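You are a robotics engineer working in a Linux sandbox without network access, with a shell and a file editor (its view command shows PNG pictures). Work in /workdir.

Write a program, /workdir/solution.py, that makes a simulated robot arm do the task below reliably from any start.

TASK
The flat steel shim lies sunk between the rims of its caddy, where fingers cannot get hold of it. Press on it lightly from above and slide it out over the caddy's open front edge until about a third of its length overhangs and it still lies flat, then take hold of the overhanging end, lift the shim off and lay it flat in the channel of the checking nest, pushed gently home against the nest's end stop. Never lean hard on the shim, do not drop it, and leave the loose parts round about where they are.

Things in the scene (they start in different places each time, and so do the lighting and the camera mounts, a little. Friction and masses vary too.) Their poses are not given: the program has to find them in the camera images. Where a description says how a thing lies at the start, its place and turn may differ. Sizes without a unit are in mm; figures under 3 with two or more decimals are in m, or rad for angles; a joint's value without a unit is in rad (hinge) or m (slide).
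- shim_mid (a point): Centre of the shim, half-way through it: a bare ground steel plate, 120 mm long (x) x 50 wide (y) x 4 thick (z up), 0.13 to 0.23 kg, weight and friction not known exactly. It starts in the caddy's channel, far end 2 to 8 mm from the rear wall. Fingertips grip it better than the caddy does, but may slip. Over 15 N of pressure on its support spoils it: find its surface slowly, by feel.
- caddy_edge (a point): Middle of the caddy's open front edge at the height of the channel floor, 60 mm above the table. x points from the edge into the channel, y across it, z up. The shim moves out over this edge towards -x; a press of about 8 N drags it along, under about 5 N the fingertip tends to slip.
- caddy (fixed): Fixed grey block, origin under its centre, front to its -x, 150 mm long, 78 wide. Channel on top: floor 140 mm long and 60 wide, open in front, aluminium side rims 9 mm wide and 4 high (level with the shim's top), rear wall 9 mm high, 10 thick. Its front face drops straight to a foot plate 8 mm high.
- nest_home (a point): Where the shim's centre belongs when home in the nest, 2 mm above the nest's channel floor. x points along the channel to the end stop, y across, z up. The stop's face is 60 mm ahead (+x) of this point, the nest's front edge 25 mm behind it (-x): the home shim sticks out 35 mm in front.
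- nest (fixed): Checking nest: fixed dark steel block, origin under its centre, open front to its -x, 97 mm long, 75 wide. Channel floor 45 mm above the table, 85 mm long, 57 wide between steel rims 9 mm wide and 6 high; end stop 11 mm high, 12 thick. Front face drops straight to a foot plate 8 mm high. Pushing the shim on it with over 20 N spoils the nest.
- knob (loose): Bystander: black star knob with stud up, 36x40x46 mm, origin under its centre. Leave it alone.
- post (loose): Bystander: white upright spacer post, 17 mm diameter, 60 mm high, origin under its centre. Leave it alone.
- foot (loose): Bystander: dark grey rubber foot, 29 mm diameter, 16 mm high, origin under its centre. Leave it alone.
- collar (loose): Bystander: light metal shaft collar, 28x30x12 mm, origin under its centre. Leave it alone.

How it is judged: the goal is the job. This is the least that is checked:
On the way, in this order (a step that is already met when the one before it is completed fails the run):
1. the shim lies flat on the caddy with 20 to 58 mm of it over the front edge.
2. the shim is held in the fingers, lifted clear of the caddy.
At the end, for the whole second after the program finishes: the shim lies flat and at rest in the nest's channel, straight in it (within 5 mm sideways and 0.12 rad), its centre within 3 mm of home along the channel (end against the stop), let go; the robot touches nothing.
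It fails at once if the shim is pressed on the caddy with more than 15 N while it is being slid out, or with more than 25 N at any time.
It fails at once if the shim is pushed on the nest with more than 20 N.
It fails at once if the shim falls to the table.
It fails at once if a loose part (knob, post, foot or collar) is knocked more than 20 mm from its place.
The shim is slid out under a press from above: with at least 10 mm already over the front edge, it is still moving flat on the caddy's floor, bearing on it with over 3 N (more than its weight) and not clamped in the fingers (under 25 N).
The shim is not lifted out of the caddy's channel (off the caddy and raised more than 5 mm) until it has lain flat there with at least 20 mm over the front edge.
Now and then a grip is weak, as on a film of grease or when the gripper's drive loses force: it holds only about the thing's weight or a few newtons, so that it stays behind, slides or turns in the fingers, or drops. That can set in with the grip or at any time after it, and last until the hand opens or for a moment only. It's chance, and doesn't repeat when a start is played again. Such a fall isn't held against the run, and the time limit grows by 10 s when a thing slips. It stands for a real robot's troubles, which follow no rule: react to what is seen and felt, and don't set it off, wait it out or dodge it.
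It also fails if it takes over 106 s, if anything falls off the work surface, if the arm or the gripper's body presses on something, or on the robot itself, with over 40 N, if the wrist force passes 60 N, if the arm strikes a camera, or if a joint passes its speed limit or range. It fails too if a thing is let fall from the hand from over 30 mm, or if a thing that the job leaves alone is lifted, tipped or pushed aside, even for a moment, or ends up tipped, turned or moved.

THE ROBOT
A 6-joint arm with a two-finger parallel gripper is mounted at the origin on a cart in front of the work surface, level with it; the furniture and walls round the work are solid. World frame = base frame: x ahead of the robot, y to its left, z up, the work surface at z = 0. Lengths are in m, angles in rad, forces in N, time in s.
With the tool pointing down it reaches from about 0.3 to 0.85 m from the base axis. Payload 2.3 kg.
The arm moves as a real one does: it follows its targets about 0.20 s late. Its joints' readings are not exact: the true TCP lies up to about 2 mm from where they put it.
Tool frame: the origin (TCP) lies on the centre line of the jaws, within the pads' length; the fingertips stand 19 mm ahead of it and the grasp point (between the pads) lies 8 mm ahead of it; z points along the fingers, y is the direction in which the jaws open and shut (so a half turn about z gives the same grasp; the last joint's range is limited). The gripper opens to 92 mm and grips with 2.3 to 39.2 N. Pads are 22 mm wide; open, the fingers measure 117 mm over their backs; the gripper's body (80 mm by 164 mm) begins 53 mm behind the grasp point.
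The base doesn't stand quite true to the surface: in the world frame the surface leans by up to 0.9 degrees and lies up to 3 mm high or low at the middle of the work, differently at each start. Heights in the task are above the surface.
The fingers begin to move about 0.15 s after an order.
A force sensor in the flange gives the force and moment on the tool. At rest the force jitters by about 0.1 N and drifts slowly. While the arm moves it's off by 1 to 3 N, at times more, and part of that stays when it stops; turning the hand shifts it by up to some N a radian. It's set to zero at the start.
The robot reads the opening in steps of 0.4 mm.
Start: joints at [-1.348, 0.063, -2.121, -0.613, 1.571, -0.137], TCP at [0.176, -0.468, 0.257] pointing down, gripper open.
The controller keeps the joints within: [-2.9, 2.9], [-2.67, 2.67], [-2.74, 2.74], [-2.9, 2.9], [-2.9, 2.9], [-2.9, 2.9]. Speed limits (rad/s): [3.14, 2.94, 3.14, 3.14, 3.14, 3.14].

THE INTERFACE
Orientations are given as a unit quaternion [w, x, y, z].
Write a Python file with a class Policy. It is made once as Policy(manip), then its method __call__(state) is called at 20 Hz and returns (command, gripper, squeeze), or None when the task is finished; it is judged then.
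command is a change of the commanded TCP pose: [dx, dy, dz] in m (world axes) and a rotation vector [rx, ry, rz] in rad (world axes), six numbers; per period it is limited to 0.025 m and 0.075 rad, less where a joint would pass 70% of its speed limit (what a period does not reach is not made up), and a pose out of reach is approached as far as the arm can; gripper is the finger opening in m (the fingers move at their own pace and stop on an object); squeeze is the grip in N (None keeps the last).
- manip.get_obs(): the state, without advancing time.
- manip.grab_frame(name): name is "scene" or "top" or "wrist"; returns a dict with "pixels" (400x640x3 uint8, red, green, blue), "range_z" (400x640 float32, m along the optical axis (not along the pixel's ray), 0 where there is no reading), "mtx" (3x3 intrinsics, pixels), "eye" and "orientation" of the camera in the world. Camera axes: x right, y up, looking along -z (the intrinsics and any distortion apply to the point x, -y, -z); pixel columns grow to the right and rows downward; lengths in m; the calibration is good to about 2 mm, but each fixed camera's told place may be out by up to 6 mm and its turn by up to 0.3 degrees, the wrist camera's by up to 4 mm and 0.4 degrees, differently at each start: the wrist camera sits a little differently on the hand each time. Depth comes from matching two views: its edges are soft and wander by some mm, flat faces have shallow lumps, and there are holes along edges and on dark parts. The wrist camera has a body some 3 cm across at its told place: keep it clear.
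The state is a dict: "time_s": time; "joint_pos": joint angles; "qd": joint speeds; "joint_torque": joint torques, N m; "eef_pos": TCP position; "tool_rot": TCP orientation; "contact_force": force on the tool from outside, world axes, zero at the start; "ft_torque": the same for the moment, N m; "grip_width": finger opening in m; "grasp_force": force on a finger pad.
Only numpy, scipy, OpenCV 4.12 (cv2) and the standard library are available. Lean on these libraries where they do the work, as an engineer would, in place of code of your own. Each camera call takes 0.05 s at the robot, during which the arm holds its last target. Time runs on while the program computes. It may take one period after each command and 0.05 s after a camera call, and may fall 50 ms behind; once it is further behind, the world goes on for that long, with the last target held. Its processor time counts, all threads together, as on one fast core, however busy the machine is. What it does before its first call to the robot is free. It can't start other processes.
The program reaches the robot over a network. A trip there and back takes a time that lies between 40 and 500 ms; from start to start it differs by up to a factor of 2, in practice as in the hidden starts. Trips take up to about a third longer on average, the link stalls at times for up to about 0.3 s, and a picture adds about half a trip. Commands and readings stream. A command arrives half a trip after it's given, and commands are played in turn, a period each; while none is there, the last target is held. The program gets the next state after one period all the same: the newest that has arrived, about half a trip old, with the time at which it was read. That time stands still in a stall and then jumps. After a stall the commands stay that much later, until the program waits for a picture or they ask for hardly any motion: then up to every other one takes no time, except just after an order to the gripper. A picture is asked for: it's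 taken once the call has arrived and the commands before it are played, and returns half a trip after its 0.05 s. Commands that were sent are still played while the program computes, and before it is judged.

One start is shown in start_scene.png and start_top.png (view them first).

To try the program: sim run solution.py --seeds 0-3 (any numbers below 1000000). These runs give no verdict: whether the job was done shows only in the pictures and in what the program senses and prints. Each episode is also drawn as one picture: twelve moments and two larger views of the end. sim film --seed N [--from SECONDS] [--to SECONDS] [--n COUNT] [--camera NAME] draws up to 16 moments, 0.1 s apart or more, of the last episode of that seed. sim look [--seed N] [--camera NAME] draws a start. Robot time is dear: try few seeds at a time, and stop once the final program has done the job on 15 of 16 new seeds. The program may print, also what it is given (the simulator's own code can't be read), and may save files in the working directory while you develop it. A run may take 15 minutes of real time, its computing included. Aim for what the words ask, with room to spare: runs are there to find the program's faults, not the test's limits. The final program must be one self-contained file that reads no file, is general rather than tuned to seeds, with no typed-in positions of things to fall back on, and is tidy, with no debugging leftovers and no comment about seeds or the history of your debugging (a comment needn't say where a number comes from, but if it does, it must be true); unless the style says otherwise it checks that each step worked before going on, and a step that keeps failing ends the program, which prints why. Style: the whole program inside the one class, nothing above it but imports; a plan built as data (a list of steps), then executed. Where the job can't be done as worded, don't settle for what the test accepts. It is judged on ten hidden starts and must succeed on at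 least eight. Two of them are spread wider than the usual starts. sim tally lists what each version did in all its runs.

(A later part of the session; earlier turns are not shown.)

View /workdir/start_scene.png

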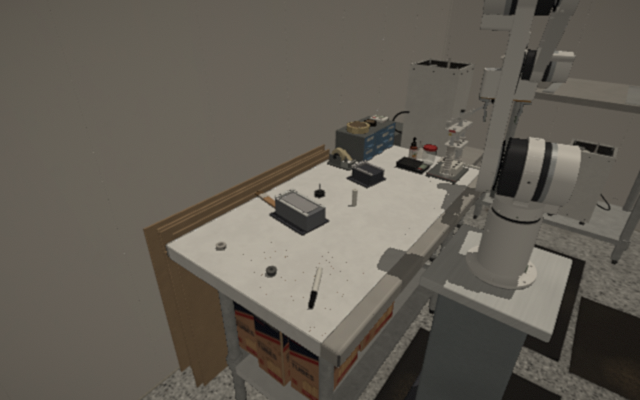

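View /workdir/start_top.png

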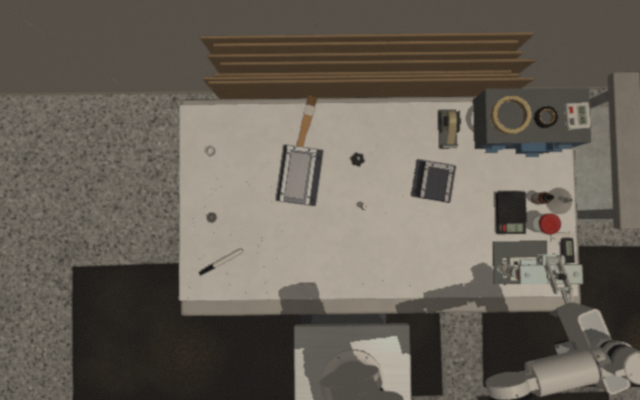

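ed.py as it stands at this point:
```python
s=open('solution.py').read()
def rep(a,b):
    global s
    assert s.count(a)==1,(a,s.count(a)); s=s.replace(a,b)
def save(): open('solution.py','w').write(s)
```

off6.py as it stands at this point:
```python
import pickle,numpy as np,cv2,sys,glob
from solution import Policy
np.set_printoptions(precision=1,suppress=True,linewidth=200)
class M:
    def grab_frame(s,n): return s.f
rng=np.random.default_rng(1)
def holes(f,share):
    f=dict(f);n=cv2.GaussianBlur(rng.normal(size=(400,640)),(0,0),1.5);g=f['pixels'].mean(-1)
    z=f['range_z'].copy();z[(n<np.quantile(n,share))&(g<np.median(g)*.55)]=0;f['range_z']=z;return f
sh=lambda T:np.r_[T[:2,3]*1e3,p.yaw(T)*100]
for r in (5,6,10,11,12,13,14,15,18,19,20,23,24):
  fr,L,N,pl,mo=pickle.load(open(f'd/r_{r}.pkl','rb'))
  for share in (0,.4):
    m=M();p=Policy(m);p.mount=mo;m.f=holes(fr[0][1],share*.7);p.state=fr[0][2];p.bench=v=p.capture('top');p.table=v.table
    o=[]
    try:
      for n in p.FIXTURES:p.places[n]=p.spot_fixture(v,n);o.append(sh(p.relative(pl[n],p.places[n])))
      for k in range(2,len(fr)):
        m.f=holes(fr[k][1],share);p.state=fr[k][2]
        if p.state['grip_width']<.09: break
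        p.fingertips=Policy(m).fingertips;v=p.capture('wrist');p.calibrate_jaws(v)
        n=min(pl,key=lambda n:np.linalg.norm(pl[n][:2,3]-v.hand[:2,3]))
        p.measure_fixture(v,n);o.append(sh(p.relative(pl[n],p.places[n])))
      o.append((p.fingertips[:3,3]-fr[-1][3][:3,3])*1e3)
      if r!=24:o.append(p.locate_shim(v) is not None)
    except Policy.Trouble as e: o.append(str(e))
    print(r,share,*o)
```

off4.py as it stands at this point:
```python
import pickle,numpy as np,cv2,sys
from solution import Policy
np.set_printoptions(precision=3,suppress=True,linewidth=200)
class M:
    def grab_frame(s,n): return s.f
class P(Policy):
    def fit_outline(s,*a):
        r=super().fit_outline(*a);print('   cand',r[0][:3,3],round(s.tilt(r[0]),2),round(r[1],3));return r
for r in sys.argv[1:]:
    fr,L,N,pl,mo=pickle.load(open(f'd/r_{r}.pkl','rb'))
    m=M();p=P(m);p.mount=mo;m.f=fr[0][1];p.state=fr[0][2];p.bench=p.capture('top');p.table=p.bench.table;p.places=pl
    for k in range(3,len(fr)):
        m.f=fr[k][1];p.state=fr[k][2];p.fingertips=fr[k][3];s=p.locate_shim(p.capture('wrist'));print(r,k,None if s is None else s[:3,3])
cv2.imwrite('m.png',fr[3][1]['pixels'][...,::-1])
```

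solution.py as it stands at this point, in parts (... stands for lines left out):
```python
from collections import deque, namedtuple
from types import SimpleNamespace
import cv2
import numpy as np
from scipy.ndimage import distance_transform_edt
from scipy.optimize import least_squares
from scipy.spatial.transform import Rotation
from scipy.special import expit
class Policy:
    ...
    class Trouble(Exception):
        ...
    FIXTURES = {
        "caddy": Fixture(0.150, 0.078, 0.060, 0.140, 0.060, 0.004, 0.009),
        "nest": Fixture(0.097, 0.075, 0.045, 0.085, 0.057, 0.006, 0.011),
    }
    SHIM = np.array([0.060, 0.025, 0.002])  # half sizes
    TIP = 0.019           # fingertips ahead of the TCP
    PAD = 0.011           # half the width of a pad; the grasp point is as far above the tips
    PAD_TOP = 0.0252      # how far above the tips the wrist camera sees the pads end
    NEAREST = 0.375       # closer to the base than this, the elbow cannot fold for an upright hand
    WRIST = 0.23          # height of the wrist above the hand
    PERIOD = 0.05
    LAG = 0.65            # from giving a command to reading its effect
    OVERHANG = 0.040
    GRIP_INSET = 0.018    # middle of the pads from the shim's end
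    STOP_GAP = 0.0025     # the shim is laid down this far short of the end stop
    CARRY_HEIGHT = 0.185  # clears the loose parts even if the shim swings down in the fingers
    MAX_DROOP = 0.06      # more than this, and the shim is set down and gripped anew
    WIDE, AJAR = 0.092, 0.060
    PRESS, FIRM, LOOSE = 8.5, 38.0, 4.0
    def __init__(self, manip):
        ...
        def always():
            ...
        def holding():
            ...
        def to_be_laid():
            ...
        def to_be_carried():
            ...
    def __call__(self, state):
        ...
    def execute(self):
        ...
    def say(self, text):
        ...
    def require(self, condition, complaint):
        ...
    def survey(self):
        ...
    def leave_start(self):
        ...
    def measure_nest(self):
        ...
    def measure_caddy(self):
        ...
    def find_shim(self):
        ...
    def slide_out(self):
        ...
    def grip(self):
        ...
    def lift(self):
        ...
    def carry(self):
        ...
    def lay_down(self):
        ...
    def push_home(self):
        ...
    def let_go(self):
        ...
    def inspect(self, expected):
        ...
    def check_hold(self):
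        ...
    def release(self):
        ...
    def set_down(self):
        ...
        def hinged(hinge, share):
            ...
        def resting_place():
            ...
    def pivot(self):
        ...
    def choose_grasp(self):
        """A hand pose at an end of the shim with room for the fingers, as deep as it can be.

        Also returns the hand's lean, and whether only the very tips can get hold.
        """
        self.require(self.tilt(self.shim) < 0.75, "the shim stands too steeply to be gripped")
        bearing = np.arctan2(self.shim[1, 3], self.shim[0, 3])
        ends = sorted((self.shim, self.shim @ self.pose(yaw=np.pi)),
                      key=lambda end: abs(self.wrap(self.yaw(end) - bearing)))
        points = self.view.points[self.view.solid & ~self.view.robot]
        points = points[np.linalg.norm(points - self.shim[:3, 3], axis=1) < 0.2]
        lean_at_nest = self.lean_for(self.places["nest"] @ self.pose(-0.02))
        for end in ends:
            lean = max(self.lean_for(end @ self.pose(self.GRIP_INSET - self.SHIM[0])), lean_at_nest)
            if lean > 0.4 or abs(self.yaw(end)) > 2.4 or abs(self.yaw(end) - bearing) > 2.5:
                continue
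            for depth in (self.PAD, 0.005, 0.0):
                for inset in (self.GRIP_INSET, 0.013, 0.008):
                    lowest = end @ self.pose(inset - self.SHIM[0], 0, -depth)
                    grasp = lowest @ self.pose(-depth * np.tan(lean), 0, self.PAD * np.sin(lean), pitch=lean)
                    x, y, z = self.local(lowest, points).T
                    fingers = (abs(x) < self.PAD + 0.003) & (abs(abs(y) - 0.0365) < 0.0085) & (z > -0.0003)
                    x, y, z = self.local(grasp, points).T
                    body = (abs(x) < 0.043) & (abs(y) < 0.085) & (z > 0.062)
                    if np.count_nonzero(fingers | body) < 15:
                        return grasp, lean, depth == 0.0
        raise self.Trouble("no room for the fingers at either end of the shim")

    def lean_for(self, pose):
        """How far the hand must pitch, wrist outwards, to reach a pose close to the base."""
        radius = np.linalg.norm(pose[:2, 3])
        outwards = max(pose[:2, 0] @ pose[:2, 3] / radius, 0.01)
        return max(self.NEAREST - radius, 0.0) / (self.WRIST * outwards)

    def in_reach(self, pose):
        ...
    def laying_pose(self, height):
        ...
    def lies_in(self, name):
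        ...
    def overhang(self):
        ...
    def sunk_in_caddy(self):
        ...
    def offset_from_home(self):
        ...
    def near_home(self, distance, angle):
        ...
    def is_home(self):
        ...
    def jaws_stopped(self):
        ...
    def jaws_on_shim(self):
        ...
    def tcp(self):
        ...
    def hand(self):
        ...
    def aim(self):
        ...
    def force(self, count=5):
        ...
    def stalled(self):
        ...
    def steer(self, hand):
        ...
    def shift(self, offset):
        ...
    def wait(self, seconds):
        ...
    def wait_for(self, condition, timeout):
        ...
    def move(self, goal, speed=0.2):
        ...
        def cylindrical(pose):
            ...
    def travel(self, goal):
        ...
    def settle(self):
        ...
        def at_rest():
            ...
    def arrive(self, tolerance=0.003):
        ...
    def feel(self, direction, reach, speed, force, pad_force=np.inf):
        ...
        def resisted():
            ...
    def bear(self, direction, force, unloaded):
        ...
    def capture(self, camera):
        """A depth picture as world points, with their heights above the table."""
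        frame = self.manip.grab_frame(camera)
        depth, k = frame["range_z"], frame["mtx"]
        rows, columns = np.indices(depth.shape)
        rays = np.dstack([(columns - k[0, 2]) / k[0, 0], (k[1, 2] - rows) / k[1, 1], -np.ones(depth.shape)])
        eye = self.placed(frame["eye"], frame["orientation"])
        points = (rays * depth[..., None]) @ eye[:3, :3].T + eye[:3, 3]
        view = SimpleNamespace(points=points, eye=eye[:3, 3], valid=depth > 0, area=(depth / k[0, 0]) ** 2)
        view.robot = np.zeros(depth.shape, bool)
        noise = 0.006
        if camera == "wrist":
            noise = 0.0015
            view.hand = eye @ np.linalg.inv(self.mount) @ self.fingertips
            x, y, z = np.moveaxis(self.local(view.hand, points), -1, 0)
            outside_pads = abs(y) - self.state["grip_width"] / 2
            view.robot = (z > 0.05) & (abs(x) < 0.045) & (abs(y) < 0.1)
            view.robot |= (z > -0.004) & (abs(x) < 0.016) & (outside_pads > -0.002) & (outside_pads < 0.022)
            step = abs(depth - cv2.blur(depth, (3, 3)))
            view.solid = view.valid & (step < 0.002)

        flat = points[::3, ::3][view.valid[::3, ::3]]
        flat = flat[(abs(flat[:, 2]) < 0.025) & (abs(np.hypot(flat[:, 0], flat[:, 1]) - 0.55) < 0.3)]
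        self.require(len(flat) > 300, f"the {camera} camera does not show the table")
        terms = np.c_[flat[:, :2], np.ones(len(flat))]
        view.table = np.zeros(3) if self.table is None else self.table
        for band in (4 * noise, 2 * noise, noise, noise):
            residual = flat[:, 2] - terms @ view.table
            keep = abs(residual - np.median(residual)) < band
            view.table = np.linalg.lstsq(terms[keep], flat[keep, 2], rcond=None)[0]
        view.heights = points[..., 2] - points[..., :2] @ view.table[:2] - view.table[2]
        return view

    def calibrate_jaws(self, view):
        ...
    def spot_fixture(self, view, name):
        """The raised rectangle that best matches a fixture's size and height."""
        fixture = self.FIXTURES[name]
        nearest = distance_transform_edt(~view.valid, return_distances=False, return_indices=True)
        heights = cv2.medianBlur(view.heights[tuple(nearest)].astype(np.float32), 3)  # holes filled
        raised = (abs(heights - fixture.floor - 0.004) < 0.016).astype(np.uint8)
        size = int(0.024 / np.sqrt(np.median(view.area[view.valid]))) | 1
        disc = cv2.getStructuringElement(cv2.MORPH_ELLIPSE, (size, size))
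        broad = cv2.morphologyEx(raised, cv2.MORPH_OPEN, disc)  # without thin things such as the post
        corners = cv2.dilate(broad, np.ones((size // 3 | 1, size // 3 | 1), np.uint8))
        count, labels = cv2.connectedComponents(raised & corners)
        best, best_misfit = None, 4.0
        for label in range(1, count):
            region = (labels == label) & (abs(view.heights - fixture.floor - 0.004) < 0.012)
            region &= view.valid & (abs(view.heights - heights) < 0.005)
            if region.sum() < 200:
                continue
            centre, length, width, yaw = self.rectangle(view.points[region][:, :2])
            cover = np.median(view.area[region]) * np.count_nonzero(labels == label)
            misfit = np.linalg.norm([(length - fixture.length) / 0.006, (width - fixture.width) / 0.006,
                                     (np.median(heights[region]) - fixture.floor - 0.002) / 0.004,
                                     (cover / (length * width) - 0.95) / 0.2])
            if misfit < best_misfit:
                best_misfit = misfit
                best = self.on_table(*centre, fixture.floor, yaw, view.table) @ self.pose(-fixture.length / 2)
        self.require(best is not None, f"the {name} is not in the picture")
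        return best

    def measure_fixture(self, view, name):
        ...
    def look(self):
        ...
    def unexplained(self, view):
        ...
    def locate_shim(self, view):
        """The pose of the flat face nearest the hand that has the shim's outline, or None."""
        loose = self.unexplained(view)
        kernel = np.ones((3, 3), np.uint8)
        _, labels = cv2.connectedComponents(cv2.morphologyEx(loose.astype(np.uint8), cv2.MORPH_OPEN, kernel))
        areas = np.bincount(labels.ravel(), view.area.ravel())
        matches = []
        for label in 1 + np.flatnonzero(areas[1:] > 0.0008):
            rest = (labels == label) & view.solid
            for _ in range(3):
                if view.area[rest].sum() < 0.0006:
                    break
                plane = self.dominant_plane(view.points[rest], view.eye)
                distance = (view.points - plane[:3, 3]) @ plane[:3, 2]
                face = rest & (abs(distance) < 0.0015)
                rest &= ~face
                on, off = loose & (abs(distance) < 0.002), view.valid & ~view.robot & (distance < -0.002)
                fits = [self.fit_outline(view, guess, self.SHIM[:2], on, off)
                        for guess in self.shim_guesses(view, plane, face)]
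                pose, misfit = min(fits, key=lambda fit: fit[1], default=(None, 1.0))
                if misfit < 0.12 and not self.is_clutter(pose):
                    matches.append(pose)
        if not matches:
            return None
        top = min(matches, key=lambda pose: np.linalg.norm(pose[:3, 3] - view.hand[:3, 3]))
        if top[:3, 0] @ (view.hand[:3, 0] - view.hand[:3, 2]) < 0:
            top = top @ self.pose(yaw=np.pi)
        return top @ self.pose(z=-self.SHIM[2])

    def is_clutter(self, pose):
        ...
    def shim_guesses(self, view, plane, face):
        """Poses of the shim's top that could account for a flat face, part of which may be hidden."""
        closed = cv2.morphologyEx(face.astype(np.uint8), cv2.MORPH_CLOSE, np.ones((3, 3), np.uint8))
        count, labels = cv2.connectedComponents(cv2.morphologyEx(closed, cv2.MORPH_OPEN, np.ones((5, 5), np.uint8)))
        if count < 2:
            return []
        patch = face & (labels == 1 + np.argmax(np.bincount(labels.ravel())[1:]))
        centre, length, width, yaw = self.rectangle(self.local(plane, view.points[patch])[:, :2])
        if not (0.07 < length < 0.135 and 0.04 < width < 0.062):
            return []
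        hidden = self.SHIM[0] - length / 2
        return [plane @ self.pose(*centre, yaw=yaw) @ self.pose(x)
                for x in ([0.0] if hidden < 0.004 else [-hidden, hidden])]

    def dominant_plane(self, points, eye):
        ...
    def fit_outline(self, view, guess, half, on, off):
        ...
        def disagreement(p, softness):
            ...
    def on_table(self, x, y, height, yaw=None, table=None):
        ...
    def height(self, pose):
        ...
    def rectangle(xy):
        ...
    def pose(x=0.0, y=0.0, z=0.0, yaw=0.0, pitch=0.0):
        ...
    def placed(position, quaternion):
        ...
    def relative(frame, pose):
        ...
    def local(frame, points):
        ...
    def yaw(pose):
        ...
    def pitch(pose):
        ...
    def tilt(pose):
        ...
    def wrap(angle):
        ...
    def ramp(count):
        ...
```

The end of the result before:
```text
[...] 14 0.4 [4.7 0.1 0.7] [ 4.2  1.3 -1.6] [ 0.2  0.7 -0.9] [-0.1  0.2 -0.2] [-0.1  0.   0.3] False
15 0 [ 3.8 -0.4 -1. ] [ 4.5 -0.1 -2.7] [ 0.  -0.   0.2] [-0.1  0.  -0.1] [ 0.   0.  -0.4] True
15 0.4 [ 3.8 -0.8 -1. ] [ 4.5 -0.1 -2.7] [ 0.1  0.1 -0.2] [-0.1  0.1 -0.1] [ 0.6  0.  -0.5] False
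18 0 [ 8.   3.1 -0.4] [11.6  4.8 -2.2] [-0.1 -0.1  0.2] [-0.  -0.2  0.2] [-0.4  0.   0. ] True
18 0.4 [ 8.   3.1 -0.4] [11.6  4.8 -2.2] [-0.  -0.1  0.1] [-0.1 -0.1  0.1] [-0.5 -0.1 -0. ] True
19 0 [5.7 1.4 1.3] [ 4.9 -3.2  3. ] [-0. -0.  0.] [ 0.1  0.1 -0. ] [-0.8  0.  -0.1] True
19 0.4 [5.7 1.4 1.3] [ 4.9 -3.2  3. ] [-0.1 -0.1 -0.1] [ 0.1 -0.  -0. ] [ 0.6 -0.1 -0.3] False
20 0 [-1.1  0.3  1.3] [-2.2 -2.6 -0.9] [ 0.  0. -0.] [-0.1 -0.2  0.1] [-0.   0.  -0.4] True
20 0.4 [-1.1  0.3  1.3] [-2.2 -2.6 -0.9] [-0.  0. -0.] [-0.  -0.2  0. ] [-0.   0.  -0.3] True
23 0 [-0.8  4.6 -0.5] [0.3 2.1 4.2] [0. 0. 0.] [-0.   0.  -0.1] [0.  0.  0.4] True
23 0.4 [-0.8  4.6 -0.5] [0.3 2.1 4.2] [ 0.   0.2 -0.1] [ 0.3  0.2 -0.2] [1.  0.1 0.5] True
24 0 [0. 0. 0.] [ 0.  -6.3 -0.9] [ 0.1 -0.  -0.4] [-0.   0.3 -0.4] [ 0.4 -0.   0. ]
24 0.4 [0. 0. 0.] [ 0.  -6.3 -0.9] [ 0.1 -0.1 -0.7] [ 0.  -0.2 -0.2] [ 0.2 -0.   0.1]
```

```bash
cd /workdir; python3 - <<'E'
import ed; from ed import rep
rep("""        nearest = distance_transform_edt(~view.valid, return_distances=False, return_indices=True)
        heights = cv2.medianBlur(view.heights[tuple(nearest)].astype(np.float32), 3)  # holes filled
""","""        heights = cv2.medianBlur(view.heights[view.fill].astype(np.float32), 3)
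""")
rep("""        view.robot = np.zeros(depth.shape, bool)
""","""        # Indexing a picture with `fill` gives each hole the value of its nearest reading.
        view.fill = tuple(distance_transform_edt(~view.valid, return_distances=False, return_indices=True))
""")
rep("""            step = abs(depth - cv2.blur(depth, (3, 3)))
""","""            step = abs(depth - cv2.blur(depth[view.fill], (3, 3)))
""")
rep("""        kernel = np.ones((3, 3), np.uint8)
        _, labels = cv2.connectedComponents(cv2.morphologyEx(loose.astype(np.uint8), cv2.MORPH_OPEN, kernel))
""","""        blobs = cv2.morphologyEx(loose[view.fill].astype(np.uint8), cv2.MORPH_OPEN, np.ones((3, 3), np.uint8))
        _, labels = cv2.connectedComponents(blobs)
""")
rep("cv2.morphologyEx(face.astype(np.uint8), cv2.MORPH_CLOSE","cv2.morphologyEx(face[view.fill].astype(np.uint8), cv2.MORPH_CLOSE")
ed.save()
E
python3 off6.py | awk '{print $1,$2,$NF}' | tr '\n' ';'; echo
python3 off4.py 22 13 16 17 19 20 21 23 18 > o2.txt; grep -c None o2.txt; python3 off4.py 22 13 16 17 19 | grep -v cand > a.txt; grep -v cand o.txt | paste - a.txt | tr -d '[]' | awk '{d=($3-$8)^2+($4-$9)^2+($5-$10)^2; if(d>m)m=d} END{print NR, sqrt(m)}'
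python3 - <<'E'
# clearance check on saved views of the shim before each grip
import pickle,numpy as np
from solution import Policy
class M:
    def grab_frame(s,n): return s.f
for r in (5,6,10,11,12,13,16,17,18,19,20,23):
    fr,L,N,pl,mo=pickle.load(open(f'd/r_{r}.pkl','rb'))
    m=M();p=Policy(m);p.mount=mo;m.f=fr[0][1];p.state=fr[0][2];p.bench=p.capture('top');p.table=p.bench.table;p.places=pl;o=[]
    for k in range(3,len(fr)):
        m.f=fr[k][1];p.state=fr[k][2];p.fingertips=fr[k][3]
        if not .058<p.state['grip_width']<.07: continue
        p.look()
        try: g,l,t=p.choose_grasp();o.append((p.relative(p.shim,g)[[0,2],3]*1e3).round().tolist())
        except Policy.Trouble as e:o.append('none')
    print(r,o)
E
awk 'length>118' solution.py
```

```text
5 0 True;5 0.4 True;6 0 True;6 0.4 True;10 0 True;10 0.4 True;11 0 True;11 0.4 True;12 0 True;12 0.4 True;13 0 True;13 0.4 True;14 0 True;14 0.4 True;15 0 True;15 0.4 True;18 0 True;18 0.4 True;19 0 True;19 0.4 True;20 0 True;20 0.4 True;23 0 True;23 0.4 True;24 0 ];24 0.4 0.1];
0
52 0.001
5 [[-42.0, -11.0], [-42.0, -11.0]]
6 [[-42.0, -11.0], [-42.0, -11.0]]
10 [[-42.0, -11.0], [-47.0, -11.0]]
11 [[-42.0, -11.0], [-42.0, -11.0]]
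12 [[-42.0, -11.0], [-42.0, -11.0]]
13 [[-42.0, -11.0], [-42.0, -11.0], 'none']
16 [[-42.0, -11.0], 'none', 'none', [-42.0, -11.0]]
17 [[-42.0, -11.0], 'none', [-42.0, -11.0], [-47.0, -11.0]]
18 [[-42.0, -11.0], [-42.0, -11.0], [-42.0, -11.0]]
19 [[-42.0, -5.0], [-42.0, -11.0], [-42.0, -11.0], [-42.0, -11.0]]
20 [[-42.0, -11.0], [-42.0, -11.0], [-42.0, -11.0]]
23 ['none', 'none', 'none', [-42.0, -11.0], [-52.0, -5.0]]
```

```bash
cd /workdir; cat > off7.py <<'E'
import pickle,numpy as np,cv2
from solution import Policy
class M:
    def grab_frame(s,n): return s.f
ims=[]
for r in (5,6,10,11,12,13,16,17,18,19,20,23):
    fr,L,N,pl,mo=pickle.load(open(f'd/r_{r}.pkl','rb'))
    m=M();p=Policy(m);p.mount=mo;m.f=fr[0][1];p.state=fr[0][2];p.bench=p.capture('top');p.table=p.bench.table;p.places=pl;o=[]
    for k in range(3,len(fr)):
        m.f=fr[k][1];p.state=fr[k][2];p.fingertips=fr[k][3]
        if not .058<p.state['grip_width']<.07: continue
        p.look();v=p.view
        d=0 if p.height(p.shim)<.01 else .011
        x,y,z=np.moveaxis(p.local(p.shim@p.pose(-.042,0,-d),v.points),-1,0)
        hit=(abs(x)<.014)&(abs(abs(y)-.0365)<.0085)&(z>-.0003)&v.solid&~v.robot
        try: g,l,t=p.choose_grasp();c=(p.relative(p.shim,g)[[0,2],3]*1e3).round().tolist()
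        except Policy.Trouble as e:c='none'
        o.append((int(hit.sum()),c))
        if c=='none' and r!=23:
            im=m.f['pixels'][...,::-1].copy();im[hit]=(0,0,255);im[~v.valid]=(255,0,0);ims.append(cv2.resize(im[180:400,200:520],None,fx=2,fy=2,interpolation=0))
    print(r,o)
if ims: cv2.imwrite('m.png',np.hstack(ims[:3]))
E
python3 off7.py
```

View /workdir/m.png

```text
5 [(1, [-42.0, -11.0]), (3, [-42.0, -11.0])]
6 [(5, [-42.0, -11.0]), (4, [-42.0, -11.0])]
10 [(7, [-42.0, -11.0]), (5, [-47.0, -11.0])]
11 [(3, [-42.0, -11.0]), (4, [-42.0, -11.0])]
12 [(1, [-42.0, -11.0]), (4, [-42.0, -11.0])]
13 [(1, [-42.0, -11.0]), (6, [-42.0, -11.0]), (9, 'none')]
16 [(2, [-42.0, -11.0]), (13, 'none'), (7, 'none'), (1, [-42.0, -11.0])]
17 [(3, [-42.0, -11.0]), (1, 'none'), (8, [-42.0, -11.0]), (3, [-47.0, -11.0])]
18 [(6, [-42.0, -11.0]), (3, [-42.0, -11.0]), (3, [-42.0, -11.0])]
19 [(5, [-42.0, -5.0]), (4, [-42.0, -11.0]), (8, [-42.0, -11.0]), (3, [-42.0, -11.0])]
20 [(2, [-42.0, -11.0]), (6, [-42.0, -11.0]), (2, [-42.0, -11.0])]
23 [(2113, 'none'), (2128, 'none'), (1338, 'none'), (3, [-42.0, -11.0]), (5, [-52.0, -5.0])]
```

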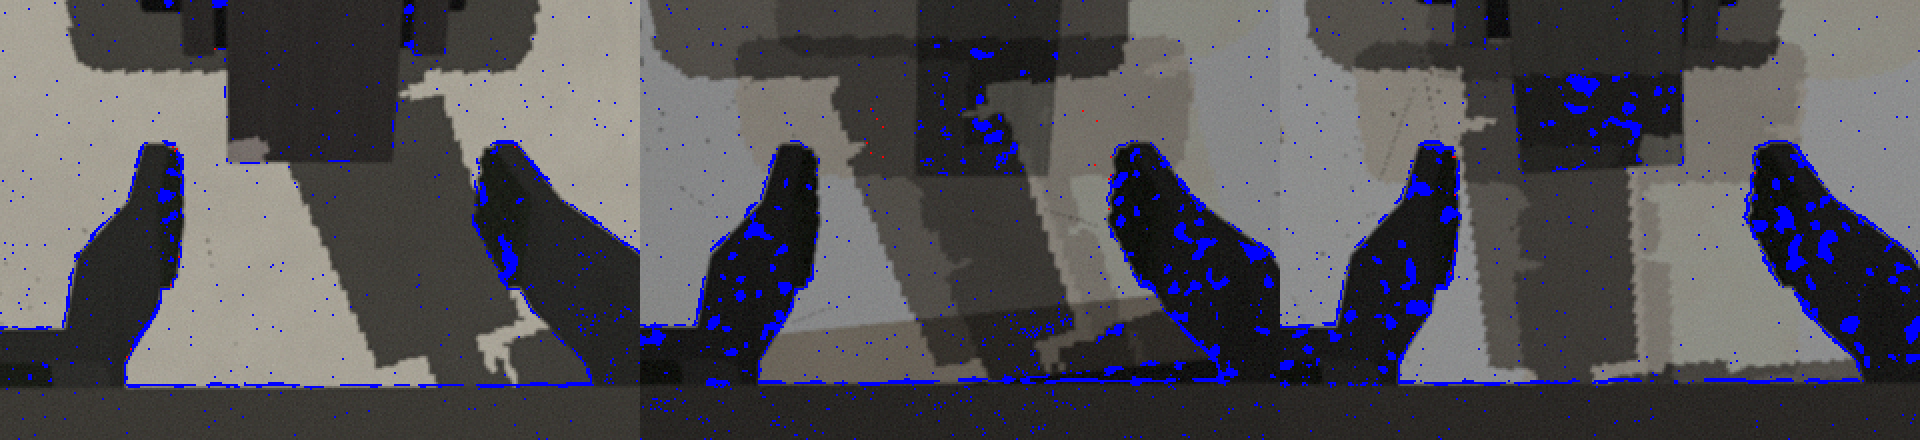

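```bash
cd /workdir; python3 - <<'E'
import ed; from ed import rep
rep("""        points = self.view.points[self.view.solid & ~self.view.robot]
        points = points[np.linalg.norm(points - self.shim[:3, 3], axis=1) < 0.2]
""","")
a=ed.s.index("                    x, y, z = self.local(lowest, points).T"); b=ed.s.index("                        return grasp, lean")
ed.s=ed.s[:a]+"                    if self.has_room(lowest, grasp):\n"+ed.s[b:]
rep("""    def lean_for(self, pose):""","""    def has_room(self, lowest, grasp):
        \"\"\"True if the last view shows no more than stray pixels where the fingers and the body go.\"\"\"
        view = self.view
        x, y, z = np.moveaxis(self.local(lowest, view.points), -1, 0)
        fingers = (abs(x) < self.PAD + 0.003) & (abs(abs(y) - 0.0365) < 0.0085) & (z > -0.0003)
        x, y, z = np.moveaxis(self.local(grasp, view.points), -1, 0)
        body = (abs(x) < 0.043) & (abs(y) < 0.085) & (z > 0.062)
        in_the_way = ((fingers | body) & view.solid & ~view.robot).astype(np.uint8)
        return np.count_nonzero(cv2.erode(in_the_way, np.ones((3, 3), np.uint8))) < 3

    def lean_for(self, pose):""")
ed.save()
E
python3 off7.py; python3 -m pyflakes solution.py 2>&1 | head -3; sed -n '/def set_down/,/def rectangle/p' solution.py
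```

```text
5 [(1, [-42.0, -11.0]), (3, [-42.0, -11.0])]
6 [(5, [-42.0, -11.0]), (4, [-42.0, -11.0])]
10 [(7, [-42.0, -11.0]), (5, [-42.0, -11.0])]
11 [(3, [-42.0, -11.0]), (4, [-42.0, -11.0])]
12 [(1, [-42.0, -11.0]), (4, [-42.0, -11.0])]
13 [(1, [-42.0, -11.0]), (6, [-42.0, -11.0]), (9, [-42.0, -11.0])]
16 [(2, [-42.0, -11.0]), (13, [-42.0, 2.0]), (7, [-42.0, -11.0]), (1, [-42.0, -11.0])]
17 [(3, [-42.0, -11.0]), (1, [-42.0, 4.0]), (8, [-42.0, -11.0]), (3, [-42.0, -11.0])]
18 [(6, [-42.0, -11.0]), (3, [-42.0, -11.0]), (3, [-42.0, -11.0])]
19 [(5, [-42.0, -11.0]), (4, [-42.0, -11.0]), (8, [-42.0, -11.0]), (3, [-42.0, -11.0])]
20 [(2, [-42.0, -11.0]), (6, [-42.0, -11.0]), (2, [-42.0, -11.0])]
23 [(2113, 'none'), (2128, 'none'), (1338, 'none'), (3, [-42.0, -11.0]), (5, [-42.0, -11.0])]
    def set_down(self):
        """Lays a badly held shim in the nearer channel: far edge first, then swung down flat."""
        name = min(self.places, key=lambda n: np.linalg.norm(self.places[n][:3, 3] - self.hand()[:3, 3]))
        if self.lies_in(name):
            return
        place = self.places[name]
        far_edge = self.pose(self.SHIM[0], 0, -self.SHIM[2])
        attitude = self.pose(*-place[:3, 3]) @ place @ self.pose(pitch=self.lean)

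        def hinged(hinge, share):
            """The hand pose with the far edge on the hinge and this share of the droop taken out."""
            pivot = self.pivot()
            droop = self.pitch(self.held) + self.lean
            from_edge = self.local(self.held @ far_edge, pivot)
            point = hinge @ self.pose(pitch=droop * (1 - share)) @ self.pose(*from_edge)
            return self.pose(*point[:3, 3]) @ attitude @ self.pose(*-pivot)

        def resting_place():
            """Where the far edge goes: well inside, but with the pads still in front of the fixture."""
            pads = self.relative(place, hinged(place, 1.0) @ self.pose(z=self.PAD))[0, 3]
            return place @ self.pose(min(2 * self.SHIM[0] - self.OVERHANG, -pads - self.PAD - 0.004))

        x, y, z = self.relative(place, self.shim @ far_edge)[:3, 3]
        if 0.005 < x < self.FIXTURES[name].channel_length and abs(y) < 0.005 and z < 0.002:
            start = place @ self.pose(x, y)
        else:
            yield from self.travel(hinged(resting_place() @ self.pose(z=0.018), 0.0))
            yield from self.arrive(0.001)
            self.look()
            self.require(self.held is not None, "the shim has dropped")
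            start = resting_place()
            yield from self.move(hinged(start @ self.pose(z=0.001), 0.0), speed=0.025)
            yield from self.wait(0.3)
        self.squeeze = self.LOOSE
        yield from self.wait(0.3)
        end = resting_place()
        count = int(max(abs(self.pitch(self.held) + self.lean) / 0.025, np.linalg.norm(end - start) / 0.002, 12))
        for share in self.ramp(count):
            hinge = start + (end - start) * min(1.0, 1.5 * share)
            yield self.steer(hinged(hinge @ self.pose(z=0.001 * (2 * share - 1)), share))
        yield from self.settle()
        self.look()
        if self.held is not None and self.relative(place, self.shim)[0, 3] < 0.015:
            yield from self.move(hinged(resting_place() @ self.pose(z=0.001), 1.0), speed=0.02)
            yield from self.wait(0.3)

    def pivot(self):
        """The middle of the stretch of the shim's edge that is between the pads, in the hand frame."""
        line = self.held[:3, 3] + np.outer(np.linspace(-1, 1, 121) * self.SHIM[0], self.held[:3, 0])
        outside = np.maximum(np.max(abs(line[:, [0, 2]] - [0, self.PAD]), axis=1), self.PAD)
        return line[outside == outside.min()].mean(axis=0)

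    def choose_grasp(self):
        """A hand pose at an end of the shim with room for the fingers, as deep as it can be.

        Also returns the hand's lean, and whether only the very tips can get hold.
        """
        self.require(self.tilt(self.shim) < 0.75, "the shim stands too steeply to be gripped")
        bearing = np.arctan2(self.shim[1, 3], self.shim[0, 3])
        ends = sorted((self.shim, self.shim @ self.pose(yaw=np.pi)),
                      key=lambda end: abs(self.wrap(self.yaw(end) - bearing)))
        lean_at_nest = self.lean_for(self.places["nest"] @ self.pose(-0.02))
        for end in ends:
            lean = max(self.lean_for(end @ self.pose(self.GRIP_INSET - self.SHIM[0])), lean_at_nest)
            if lean > 0.4 or abs(self.yaw(end)) > 2.4 or abs(self.yaw(end) - bearing) > 2.5:
                continue
            for depth in (self.PAD, 0.005, 0.0):
                for inset in (self.GRIP_INSET, 0.013, 0.008):
                    lowest = end @ self.pose(inset - self.SHIM[0], 0, -depth)
                    grasp = lowest @ self.pose(-depth * np.tan(lean), 0, self.PAD * np.sin(lean), pitch=lean)
                    if self.has_room(lowest, grasp):
                        return grasp, lean, depth == 0.0
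        raise self.Trouble("no room for the fingers at either end of the shim")

    def has_room(self, lowest, grasp):
        """True if the last view shows no more than stray pixels where the fingers and the body go."""
        view = self.view
        x, y, z = np.moveaxis(self.local(lowest, view.points), -1, 0)
        fingers = (abs(x) < self.PAD + 0.003) & (abs(abs(y) - 0.0365) < 0.0085) & (z > -0.0003)
        x, y, z = np.moveaxis(self.local(grasp, view.points), -1, 0)
        body = (abs(x) < 0.043) & (abs(y) < 0.085) & (z > 0.062)
        in_the_way = ((fingers | body) & view.solid & ~view.robot).astype(np.uint8)
        return np.count_nonzero(cv2.erode(in_the_way, np.ones((3, 3), np.uint8))) < 3

    def lean_for(self, pose):
        """How far the hand must pitch, wrist outwards, to reach a pose close to the base."""
        radius = np.linalg.norm(pose[:2, 3])
        outwards = max(pose[:2, 0] @ pose[:2, 3] / radius, 0.01)
        return max(self.NEAREST - radius, 0.0) / (self.WRIST * outwards)

    def in_reach(self, pose):
        """The pose, moved away from the base if it is too close."""
        pose = pose.copy()
        pose[:2, 3] *= max(1.0, self.NEAREST / np.linalg.norm(pose[:2, 3]))
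        return pose

    def laying_pose(self, height):
        """The hand pose that holds the shim level over the nest's floor, just short of the stop."""
        x = self.FIXTURES["nest"].channel_length - self.STOP_GAP - self.SHIM[0]
        return self.places["nest"] @ self.pose(x, 0, self.SHIM[2] + height) @ np.linalg.inv(self.held)

    def lies_in(self, name):
        local = self.relative(self.places[name], self.shim)
        x, y, z = local[:3, 3]
        return (0 < x < self.FIXTURES[name].channel_length and abs(y) < 0.008
                and abs(z - self.SHIM[2]) < 0.0015 and self.tilt(local) < 0.03)

    def overhang(self):
        return self.SHIM[0] - self.relative(self.places["caddy"], self.shim)[0, 3]

    def sunk_in_caddy(self):
        return self.lies_in("caddy") and self.overhang() < self.OVERHANG - 0.005

    def offset_from_home(self):
        """Along the channel, across it, and the turn."""
        local = self.relative(self.places["nest"], self.shim)
        home = self.FIXTURES["nest"].channel_length - self.SHIM[0]
        return local[0, 3] - home, local[1, 3], self.yaw(local)

    def near_home(self, distance, angle):
        along, across, turn = self.offset_from_home()
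        above = self.relative(self.places["nest"], self.shim)[2, 3]
        return np.linalg.norm([along, across, above]) < distance and abs(turn) < angle

    def is_home(self):
        along, across, turn = self.offset_from_home()
        return self.lies_in("nest") and along > -0.0015 and abs(across) < 0.004 and abs(turn) < 0.09

    def jaws_stopped(self):
        earlier, width = self.history[-3], self.state["grip_width"]
        fresh = self.state["time_s"] - earlier["time_s"] > self.PERIOD
        return fresh and width < self.AJAR - 0.004 and abs(width - earlier["grip_width"]) < 0.0005

    def jaws_on_shim(self):
        return abs(self.state["grip_width"] - 2 * self.SHIM[1]) < 0.005

    # ----------------------------------------------------------------- motion

    def tcp(self):
        return self.placed(self.state["eef_pos"], self.state["tool_rot"])

    def hand(self):
        return self.tcp() @ self.fingertips

    def aim(self):
        """The commanded hand pose."""
        return self.target @ self.fingertips

    def force(self, count=5):
        return np.mean([s["contact_force"] for s in list(self.history)[-count:]], axis=0)

    def stalled(self):
        """True while no fresh readings arrive."""
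        return len(self.history) > 3 and self.history[-4]["time_s"] == self.state["time_s"]

    def steer(self, hand):
        """The command that makes `hand` the commanded hand pose."""
        previous, self.target = self.target, hand @ np.linalg.inv(self.fingertips)
        turn = Rotation.from_matrix(self.target[:3, :3] @ previous[:3, :3].T)
        return np.r_[self.target[:3, 3] - previous[:3, 3], turn.as_rotvec()]

    def shift(self, offset):
        return self.steer(self.pose(*offset) @ self.aim())

    def wait(self, seconds):
        for _ in range(round(seconds / self.PERIOD)):
            yield np.zeros(6)

    def wait_for(self, condition, timeout):
        for _ in range(round(timeout / self.PERIOD)):
            if condition():
                return
            yield np.zeros(6)

    def move(self, goal, speed=0.2):
        """Moves the hand smoothly, on an arc round the base so that it stays within reach."""
        def cylindrical(pose):
            x, y, z = pose[:3, 3]
            return np.array([np.hypot(x, y), np.arctan2(y, x), z])

        start = self.aim()
        a, b = cylindrical(start), cylindrical(goal)
        turn = Rotation.from_matrix(goal[:3, :3] @ start[:3, :3].T).as_rotvec()
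        distance, angle = np.linalg.norm((b - a) * [1, max(a[0], b[0]), 1]), np.linalg.norm(turn)
        seconds = max(distance / speed, angle / 0.85, np.sqrt(3 * distance), np.sqrt(angle))
        for share in self.ramp(int(seconds / self.PERIOD) + 1):
            radius, bearing, z = a + (b - a) * share
            pose = self.pose(radius * np.cos(bearing), radius * np.sin(bearing), z)
            pose[:3, :3] = Rotation.from_rotvec(turn * share).as_matrix() @ start[:3, :3]
            yield self.steer(pose)

    def travel(self, goal):
        """Up, across and down, at the height of the higher end."""
        start, above = self.aim(), goal.copy()
        if np.linalg.norm(goal[:2, 3] - start[:2, 3]) > 0.01:
            start[2, 3] = above[2, 3] = max(start[2, 3], goal[2, 3])
            yield from self.move(start)
            yield from self.move(above, speed=0.25)
        yield from self.move(goal, speed=0.15)

    def settle(self):
        """Waits until the commands have been played and the arm is at rest."""
        def at_rest():
            drift = np.linalg.norm(self.state["eef_pos"] - self.history[-4]["eef_pos"])
            return drift < 0.0003 and not self.stalled()

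        yield from self.wait(self.LAG)
        yield from self.wait_for(at_rest, 1.5)

    def arrive(self, tolerance=0.003):
        """Settles in free space and makes up what the arm fell short of its target by."""
        yield from self.settle()
        for _ in range(3):
            tcp = self.tcp()
            offset = self.target[:3, 3] - tcp[:3, 3]
            turn = Rotation.from_matrix(self.target[:3, :3] @ tcp[:3, :3].T).as_rotvec()
            error = max(np.linalg.norm(offset), 0.1 * np.linalg.norm(turn))
            if error < tolerance:
                return
            self.require(np.linalg.norm(self.force()) < 18, "the hand is held up by something")
            count = int(error / 0.002) + 1
            for _ in range(count):
                yield np.r_[offset, turn] / count
            yield from self.settle()
            if error < 0.003:
                return
        raise self.Trouble("the arm does not reach its target")

    def feel(self, direction, reach, speed, force, pad_force=np.inf):
        """Creeps on until something resists. Returns the force reading without contact, or None."""
        def resisted():
            change = self.force(2) - unloaded
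            return np.linalg.norm(change) > force and change @ direction < -force / 2

        unloaded, done = self.force(), 0.0
        while done < reach:
            if self.state["grasp_force"] > pad_force:
                return np.mean([s["contact_force"] for s in list(self.history)[-12:-3]], axis=0)
            if resisted():
                return unloaded
            stride = 0.0 if self.stalled() else speed * self.PERIOD
            done += stride
            yield self.shift(direction * stride)
        yield from self.wait(self.LAG)
        return unloaded if resisted() else None

    def bear(self, direction, force, unloaded):
        """Brings the contact force near to `force`, in small steps."""
        compliance = 1.3e-4  # m/N
        for _ in range(5):
            yield from self.wait(self.LAG + 0.15)
            yield from self.wait_for(lambda: not self.stalled(), 1.0)
            missing = force - (unloaded - self.force(3)) @ direction
            if abs(missing) < 1.2:
                return
            yield self.shift(direction * np.clip(missing * compliance, -0.001, 0.0005))
        self.require(abs(missing) < 3, "the press does not settle")

    # ----------------------------------------------------------------- vision

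    def capture(self, camera):
        """A depth picture as world points, with their heights above the table."""
        frame = self.manip.grab_frame(camera)
        depth, k = frame["range_z"], frame["mtx"]
        rows, columns = np.indices(depth.shape)
        rays = np.dstack([(columns - k[0, 2]) / k[0, 0], (k[1, 2] - rows) / k[1, 1], -np.ones(depth.shape)])
        eye = self.placed(frame["eye"], frame["orientation"])
        points = (rays * depth[..., None]) @ eye[:3, :3].T + eye[:3, 3]
        view = SimpleNamespace(points=points, eye=eye[:3, 3], valid=depth > 0, area=(depth / k[0, 0]) ** 2)
        # Indexing a picture with `fill` gives each hole the value of its nearest reading.
        view.fill = tuple(distance_transform_edt(~view.valid, return_distances=False, return_indices=True))
        noise = 0.006
        if camera == "wrist":
            noise = 0.0015
            view.hand = eye @ np.linalg.inv(self.mount) @ self.fingertips
            x, y, z = np.moveaxis(self.local(view.hand, points), -1, 0)
            outside_pads = abs(y) - self.state["grip_width"] / 2
            view.robot = (z > 0.05) & (abs(x) < 0.045) & (abs(y) < 0.1)
            view.robot |= (z > -0.004) & (abs(x) < 0.016) & (outside_pads > -0.002) & (outside_pads < 0.022)
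            step = abs(depth - cv2.blur(depth[view.fill], (3, 3)))
            view.solid = view.valid & (step < 0.002)

        flat = points[::3, ::3][view.valid[::3, ::3]]
        flat = flat[(abs(flat[:, 2]) < 0.025) & (abs(np.hypot(flat[:, 0], flat[:, 1]) - 0.55) < 0.3)]
        self.require(len(flat) > 300, f"the {camera} camera does not show the table")
        terms = np.c_[flat[:, :2], np.ones(len(flat))]
        view.table = np.zeros(3) if self.table is None else self.table
        for band in (4 * noise, 2 * noise, noise, noise):
            residual = flat[:, 2] - terms @ view.table
            keep = abs(residual - np.median(residual)) < band
            view.table = np.linalg.lstsq(terms[keep], flat[keep, 2], rcond=None)[0]
        view.heights = points[..., 2] - points[..., :2] @ view.table[:2] - view.table[2]
        return view

    def calibrate_jaws(self, view):
        """Puts the hand frame where the wrist camera sees the open pads, which cancels its mount's error."""
        x, y, z = self.local(view.hand, view.points[view.valid]).T
        pads = (abs(x) < 0.016) & (abs(y) < 0.06) & (abs(z - self.PAD - 0.003) < 0.006)
        left, right = pads & (y > 0.03), pads & (y < -0.03)
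        self.require(min(left.sum(), right.sum()) > 30, "the fingers are not in the wrist picture")
        middle_x = np.mean(np.percentile(x[left | right], [2, 98]))
        middle_y = (np.percentile(y[left], 5) + np.percentile(y[right], 95)) / 2
        faces = (abs(x - middle_x) < 0.008) & (abs(abs(y - middle_y) - self.WIDE / 2 + 0.00025) < 0.00175)
        faces &= abs(z - self.PAD_TOP + 0.004) < 0.011
        self.require(faces.sum() > 30, "the pads are not in the wrist picture")
        self.fingertips = self.fingertips @ self.pose(middle_x, middle_y, np.percentile(z[faces], 95) - self.PAD_TOP)

    def spot_fixture(self, view, name):
        """The raised rectangle that best matches a fixture's size and height."""
        fixture = self.FIXTURES[name]
        heights = cv2.medianBlur(view.heights[view.fill].astype(np.float32), 3)
        raised = (abs(heights - fixture.floor - 0.004) < 0.016).astype(np.uint8)
        size = int(0.024 / np.sqrt(np.median(view.area[view.valid]))) | 1
        disc = cv2.getStructuringElement(cv2.MORPH_ELLIPSE, (size, size))
        broad = cv2.morphologyEx(raised, cv2.MORPH_OPEN, disc)  # without thin things such as the post
        corners = cv2.dilate(broad, np.ones((size // 3 | 1, size // 3 | 1), np.uint8))
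        count, labels = cv2.connectedComponents(raised & corners)
        best, best_misfit = None, 4.0
        for label in range(1, count):
            region = (labels == label) & (abs(view.heights - fixture.floor - 0.004) < 0.012)
            region &= view.valid & (abs(view.heights - heights) < 0.005)
            if region.sum() < 200:
                continue
            centre, length, width, yaw = self.rectangle(view.points[region][:, :2])
            cover = np.median(view.area[region]) * np.count_nonzero(labels == label)
            misfit = np.linalg.norm([(length - fixture.length) / 0.006, (width - fixture.width) / 0.006,
                                     (np.median(heights[region]) - fixture.floor - 0.002) / 0.004,
                                     (cover / (length * width) - 0.95) / 0.2])
            if misfit < best_misfit:
                best_misfit = misfit
                best = self.on_table(*centre, fixture.floor, yaw, view.table) @ self.pose(-fixture.length / 2)
        self.require(best is not None, f"the {name} is not in the picture")
        return best

    def measure_fixture(self, view, name):
        """Fits a fixture's outline in a wrist view and checks that its rear wall is at the far end."""
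        fixture = self.FIXTURES[name]
        half = np.array([fixture.length, fixture.width]) / 2
        top = view.valid & (abs(view.heights - fixture.floor - 0.004) < 0.010)
        below = view.valid & (view.heights < fixture.floor - 0.006)
        centre, misfit = self.fit_outline(view, self.spot_fixture(view, name) @ self.pose(half[0]), half, top, below)
        self.require(misfit < 0.1, f"the {name}'s outline does not fit")
        place = centre @ self.pose(-half[0])
        x, y, z = self.local(place, view.points[top]).T
        wall = (abs(x - (fixture.length + fixture.channel_length) / 2) < 0.003) & (abs(y) < 0.025)
        self.require(wall.any() and abs(np.median(z[wall]) - fixture.wall) < 0.002,
                     f"the {name} does not open towards the robot")
        self.places[name], self.table = place, view.table

    def look(self):
        """Updates where the shim is, and how it sits in the hand if it is between the pads."""
        self.view = self.capture("wrist")
        self.shim, self.held = self.locate_shim(self.view), None
        if self.shim is not None and self.jaws_on_shim():
            pads = self.relative(self.shim, self.view.hand @ self.pose(z=self.PAD))[:3, 3]
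            if np.all(abs(pads) < [self.SHIM[0] + self.PAD, 0.008, 0.018]):
                self.held = self.relative(self.view.hand, self.shim)

    def unexplained(self, view):
        """The pixels that are neither table, fixture nor robot."""
        mask = view.valid & ~view.robot & (view.heights > 0.002)
        points, heights = view.points[mask], view.heights[mask]
        ground = np.zeros(len(points))
        for name, f in self.FIXTURES.items():
            x, y, _ = self.local(self.places[name], points).T
            y, margin = abs(y), 0.002
            foot = (x > -margin) & (x < f.length + 0.012) & (y < f.width / 2 + 0.018)
            block = foot & (x < f.length + margin) & (y < f.width / 2 + margin)
            ground[foot] = 0.008
            ground[block] = f.floor
            ground[block & (y > f.channel_width / 2 - margin)] = f.floor + f.rim
            ground[block & (x > f.channel_length - margin)] = f.floor + f.wall
        mask[mask] = heights > ground + 0.002
        return mask

    def locate_shim(self, view):
        """The pose of the flat face nearest the hand that has the shim's outline, or None."""
        loose = self.unexplained(view)
        blobs = cv2.morphologyEx(loose[view.fill].astype(np.uint8), cv2.MORPH_OPEN, np.ones((3, 3), np.uint8))
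        _, labels = cv2.connectedComponents(blobs)
        areas = np.bincount(labels.ravel(), view.area.ravel())
        matches = []
        for label in 1 + np.flatnonzero(areas[1:] > 0.0008):
            rest = (labels == label) & view.solid
            for _ in range(3):
                if view.area[rest].sum() < 0.0006:
                    break
                plane = self.dominant_plane(view.points[rest], view.eye)
                distance = (view.points - plane[:3, 3]) @ plane[:3, 2]
                face = rest & (abs(distance) < 0.0015)
                rest &= ~face
                on, off = loose & (abs(distance) < 0.002), view.valid & ~view.robot & (distance < -0.002)
                fits = [self.fit_outline(view, guess, self.SHIM[:2], on, off)
                        for guess in self.shim_guesses(view, plane, face)]
                pose, misfit = min(fits, key=lambda fit: fit[1], default=(None, 1.0))
                if misfit < 0.12 and not self.is_clutter(pose):
                    matches.append(pose)
        if not matches:
            return None
        top = min(matches, key=lambda pose: np.linalg.norm(pose[:3, 3] - view.hand[:3, 3]))
        if top[:3, 0] @ (view.hand[:3, 0] - view.hand[:3, 2]) < 0:
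            top = top @ self.pose(yaw=np.pi)
        return top @ self.pose(z=-self.SHIM[2])

    def is_clutter(self, pose):
        """True if something other than a fixture stood this high at this spot from the start."""
        for name, fixture in self.FIXTURES.items():
            x, y, _ = self.relative(self.places[name], pose)[:3, 3]
            if -0.03 < x < fixture.length + 0.03 and abs(y) < fixture.width / 2 + 0.03:
                return False
        spot = self.bench.valid & (np.linalg.norm(self.bench.points[..., :2] - pose[:2, 3], axis=-1) < 0.025)
        return not spot.any() or np.median(self.bench.heights[spot]) > max(0.012, self.height(pose) - 0.012)

    def shim_guesses(self, view, plane, face):
        """Poses of the shim's top that could account for a flat face, part of which may be hidden."""
        closed = cv2.morphologyEx(face[view.fill].astype(np.uint8), cv2.MORPH_CLOSE, np.ones((3, 3), np.uint8))
        count, labels = cv2.connectedComponents(cv2.morphologyEx(closed, cv2.MORPH_OPEN, np.ones((5, 5), np.uint8)))
        if count < 2:
            return []
        patch = face & (labels == 1 + np.argmax(np.bincount(labels.ravel())[1:]))
        centre, length, width, yaw = self.rectangle(self.local(plane, view.points[patch])[:, :2])
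        if not (0.07 < length < 0.135 and 0.04 < width < 0.062):
            return []
        hidden = self.SHIM[0] - length / 2
        return [plane @ self.pose(*centre, yaw=yaw) @ self.pose(x)
                for x in ([0.0] if hidden < 0.004 else [-hidden, hidden])]

    def dominant_plane(self, points, eye):
        """A frame in the plane that holds the most points, with z towards the eye."""
        points = points[::len(points) // 3000 + 1]
        a, b, c = points[self.random.integers(len(points), size=(3, 60))]
        normals = np.cross(b - a, c - a)
        sizes = np.linalg.norm(normals, axis=1)
        near = abs(points @ normals.T - np.sum(a * normals, axis=1)) < 0.001 * sizes
        keep = near[:, np.argmax(near.sum(axis=0))]
        for _ in range(2):
            centre = points[keep].mean(axis=0)
            x, _, z = np.linalg.svd(points[keep] - centre, full_matrices=False)[2]
            keep = abs((points - centre) @ z) < 0.0012
        z = z * np.sign(z @ (eye - centre))
        plane = self.pose(*centre)
        plane[:3, :3] = np.column_stack([x, np.cross(z, x), z])
        return plane

    def fit_outline(self, view, guess, half, on, off):
        """Shifts and turns a rectangle in its plane to hold the `on` pixels and none of the `off` ones.

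        Returns its pose and the share of the pixels near its outline that disagree.
        """
        eye, beyond = self.local(guess, view.eye), self.local(guess, view.points[off])
        crossings = eye + (beyond - eye) * (eye[2] / (eye[2] - beyond[:, 2:]))
        xy = np.vstack([self.local(guess, view.points[on]), crossings])[:, :2]
        inside = np.arange(len(xy)) < on.sum()
        near = np.flatnonzero(abs(np.max(abs(xy) - half, axis=1)) < 0.010)
        near = self.random.permutation(near)[:5000]
        xy, inside = xy[near], inside[near]
        if inside.sum() < 50:
            return guess, 1.0

        def disagreement(p, softness):
            c, s = np.cos(p[2]), np.sin(p[2])
            outside = np.max(abs((xy - p[:2]) @ [[c, -s], [s, c]]) - half, axis=1)
            return expit(-outside / softness) - inside

        p = np.zeros(3)
        for softness in (0.002, 0.0006):
            p = least_squares(disagreement, p, args=(softness,), x_scale=[1e-3, 1e-3, 0.02], max_nfev=15).x
        return guess @ self.pose(p[0], p[1], yaw=p[2]), np.mean(abs(disagreement(p, 0.0006)) > 0.5)

    # --------------------------------------------------------------- geometry

    def on_table(self, x, y, height, yaw=None, table=None):
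        """A frame parallel to the table; without a yaw it faces away from the base."""
        a, b, c = self.table if table is None else table
        lean = np.eye(4)
        lean[:3, :3] = Rotation.from_rotvec([b, -a, 0]).as_matrix()
        turn = self.pose(yaw=np.arctan2(y, x) if yaw is None else yaw)
        return self.pose(x, y, a * x + b * y + c + height) @ lean @ turn

    def height(self, pose):
        return pose[2, 3] - self.table @ [pose[0, 3], pose[1, 3], 1.0]

    @staticmethod
    def rectangle(xy):
```

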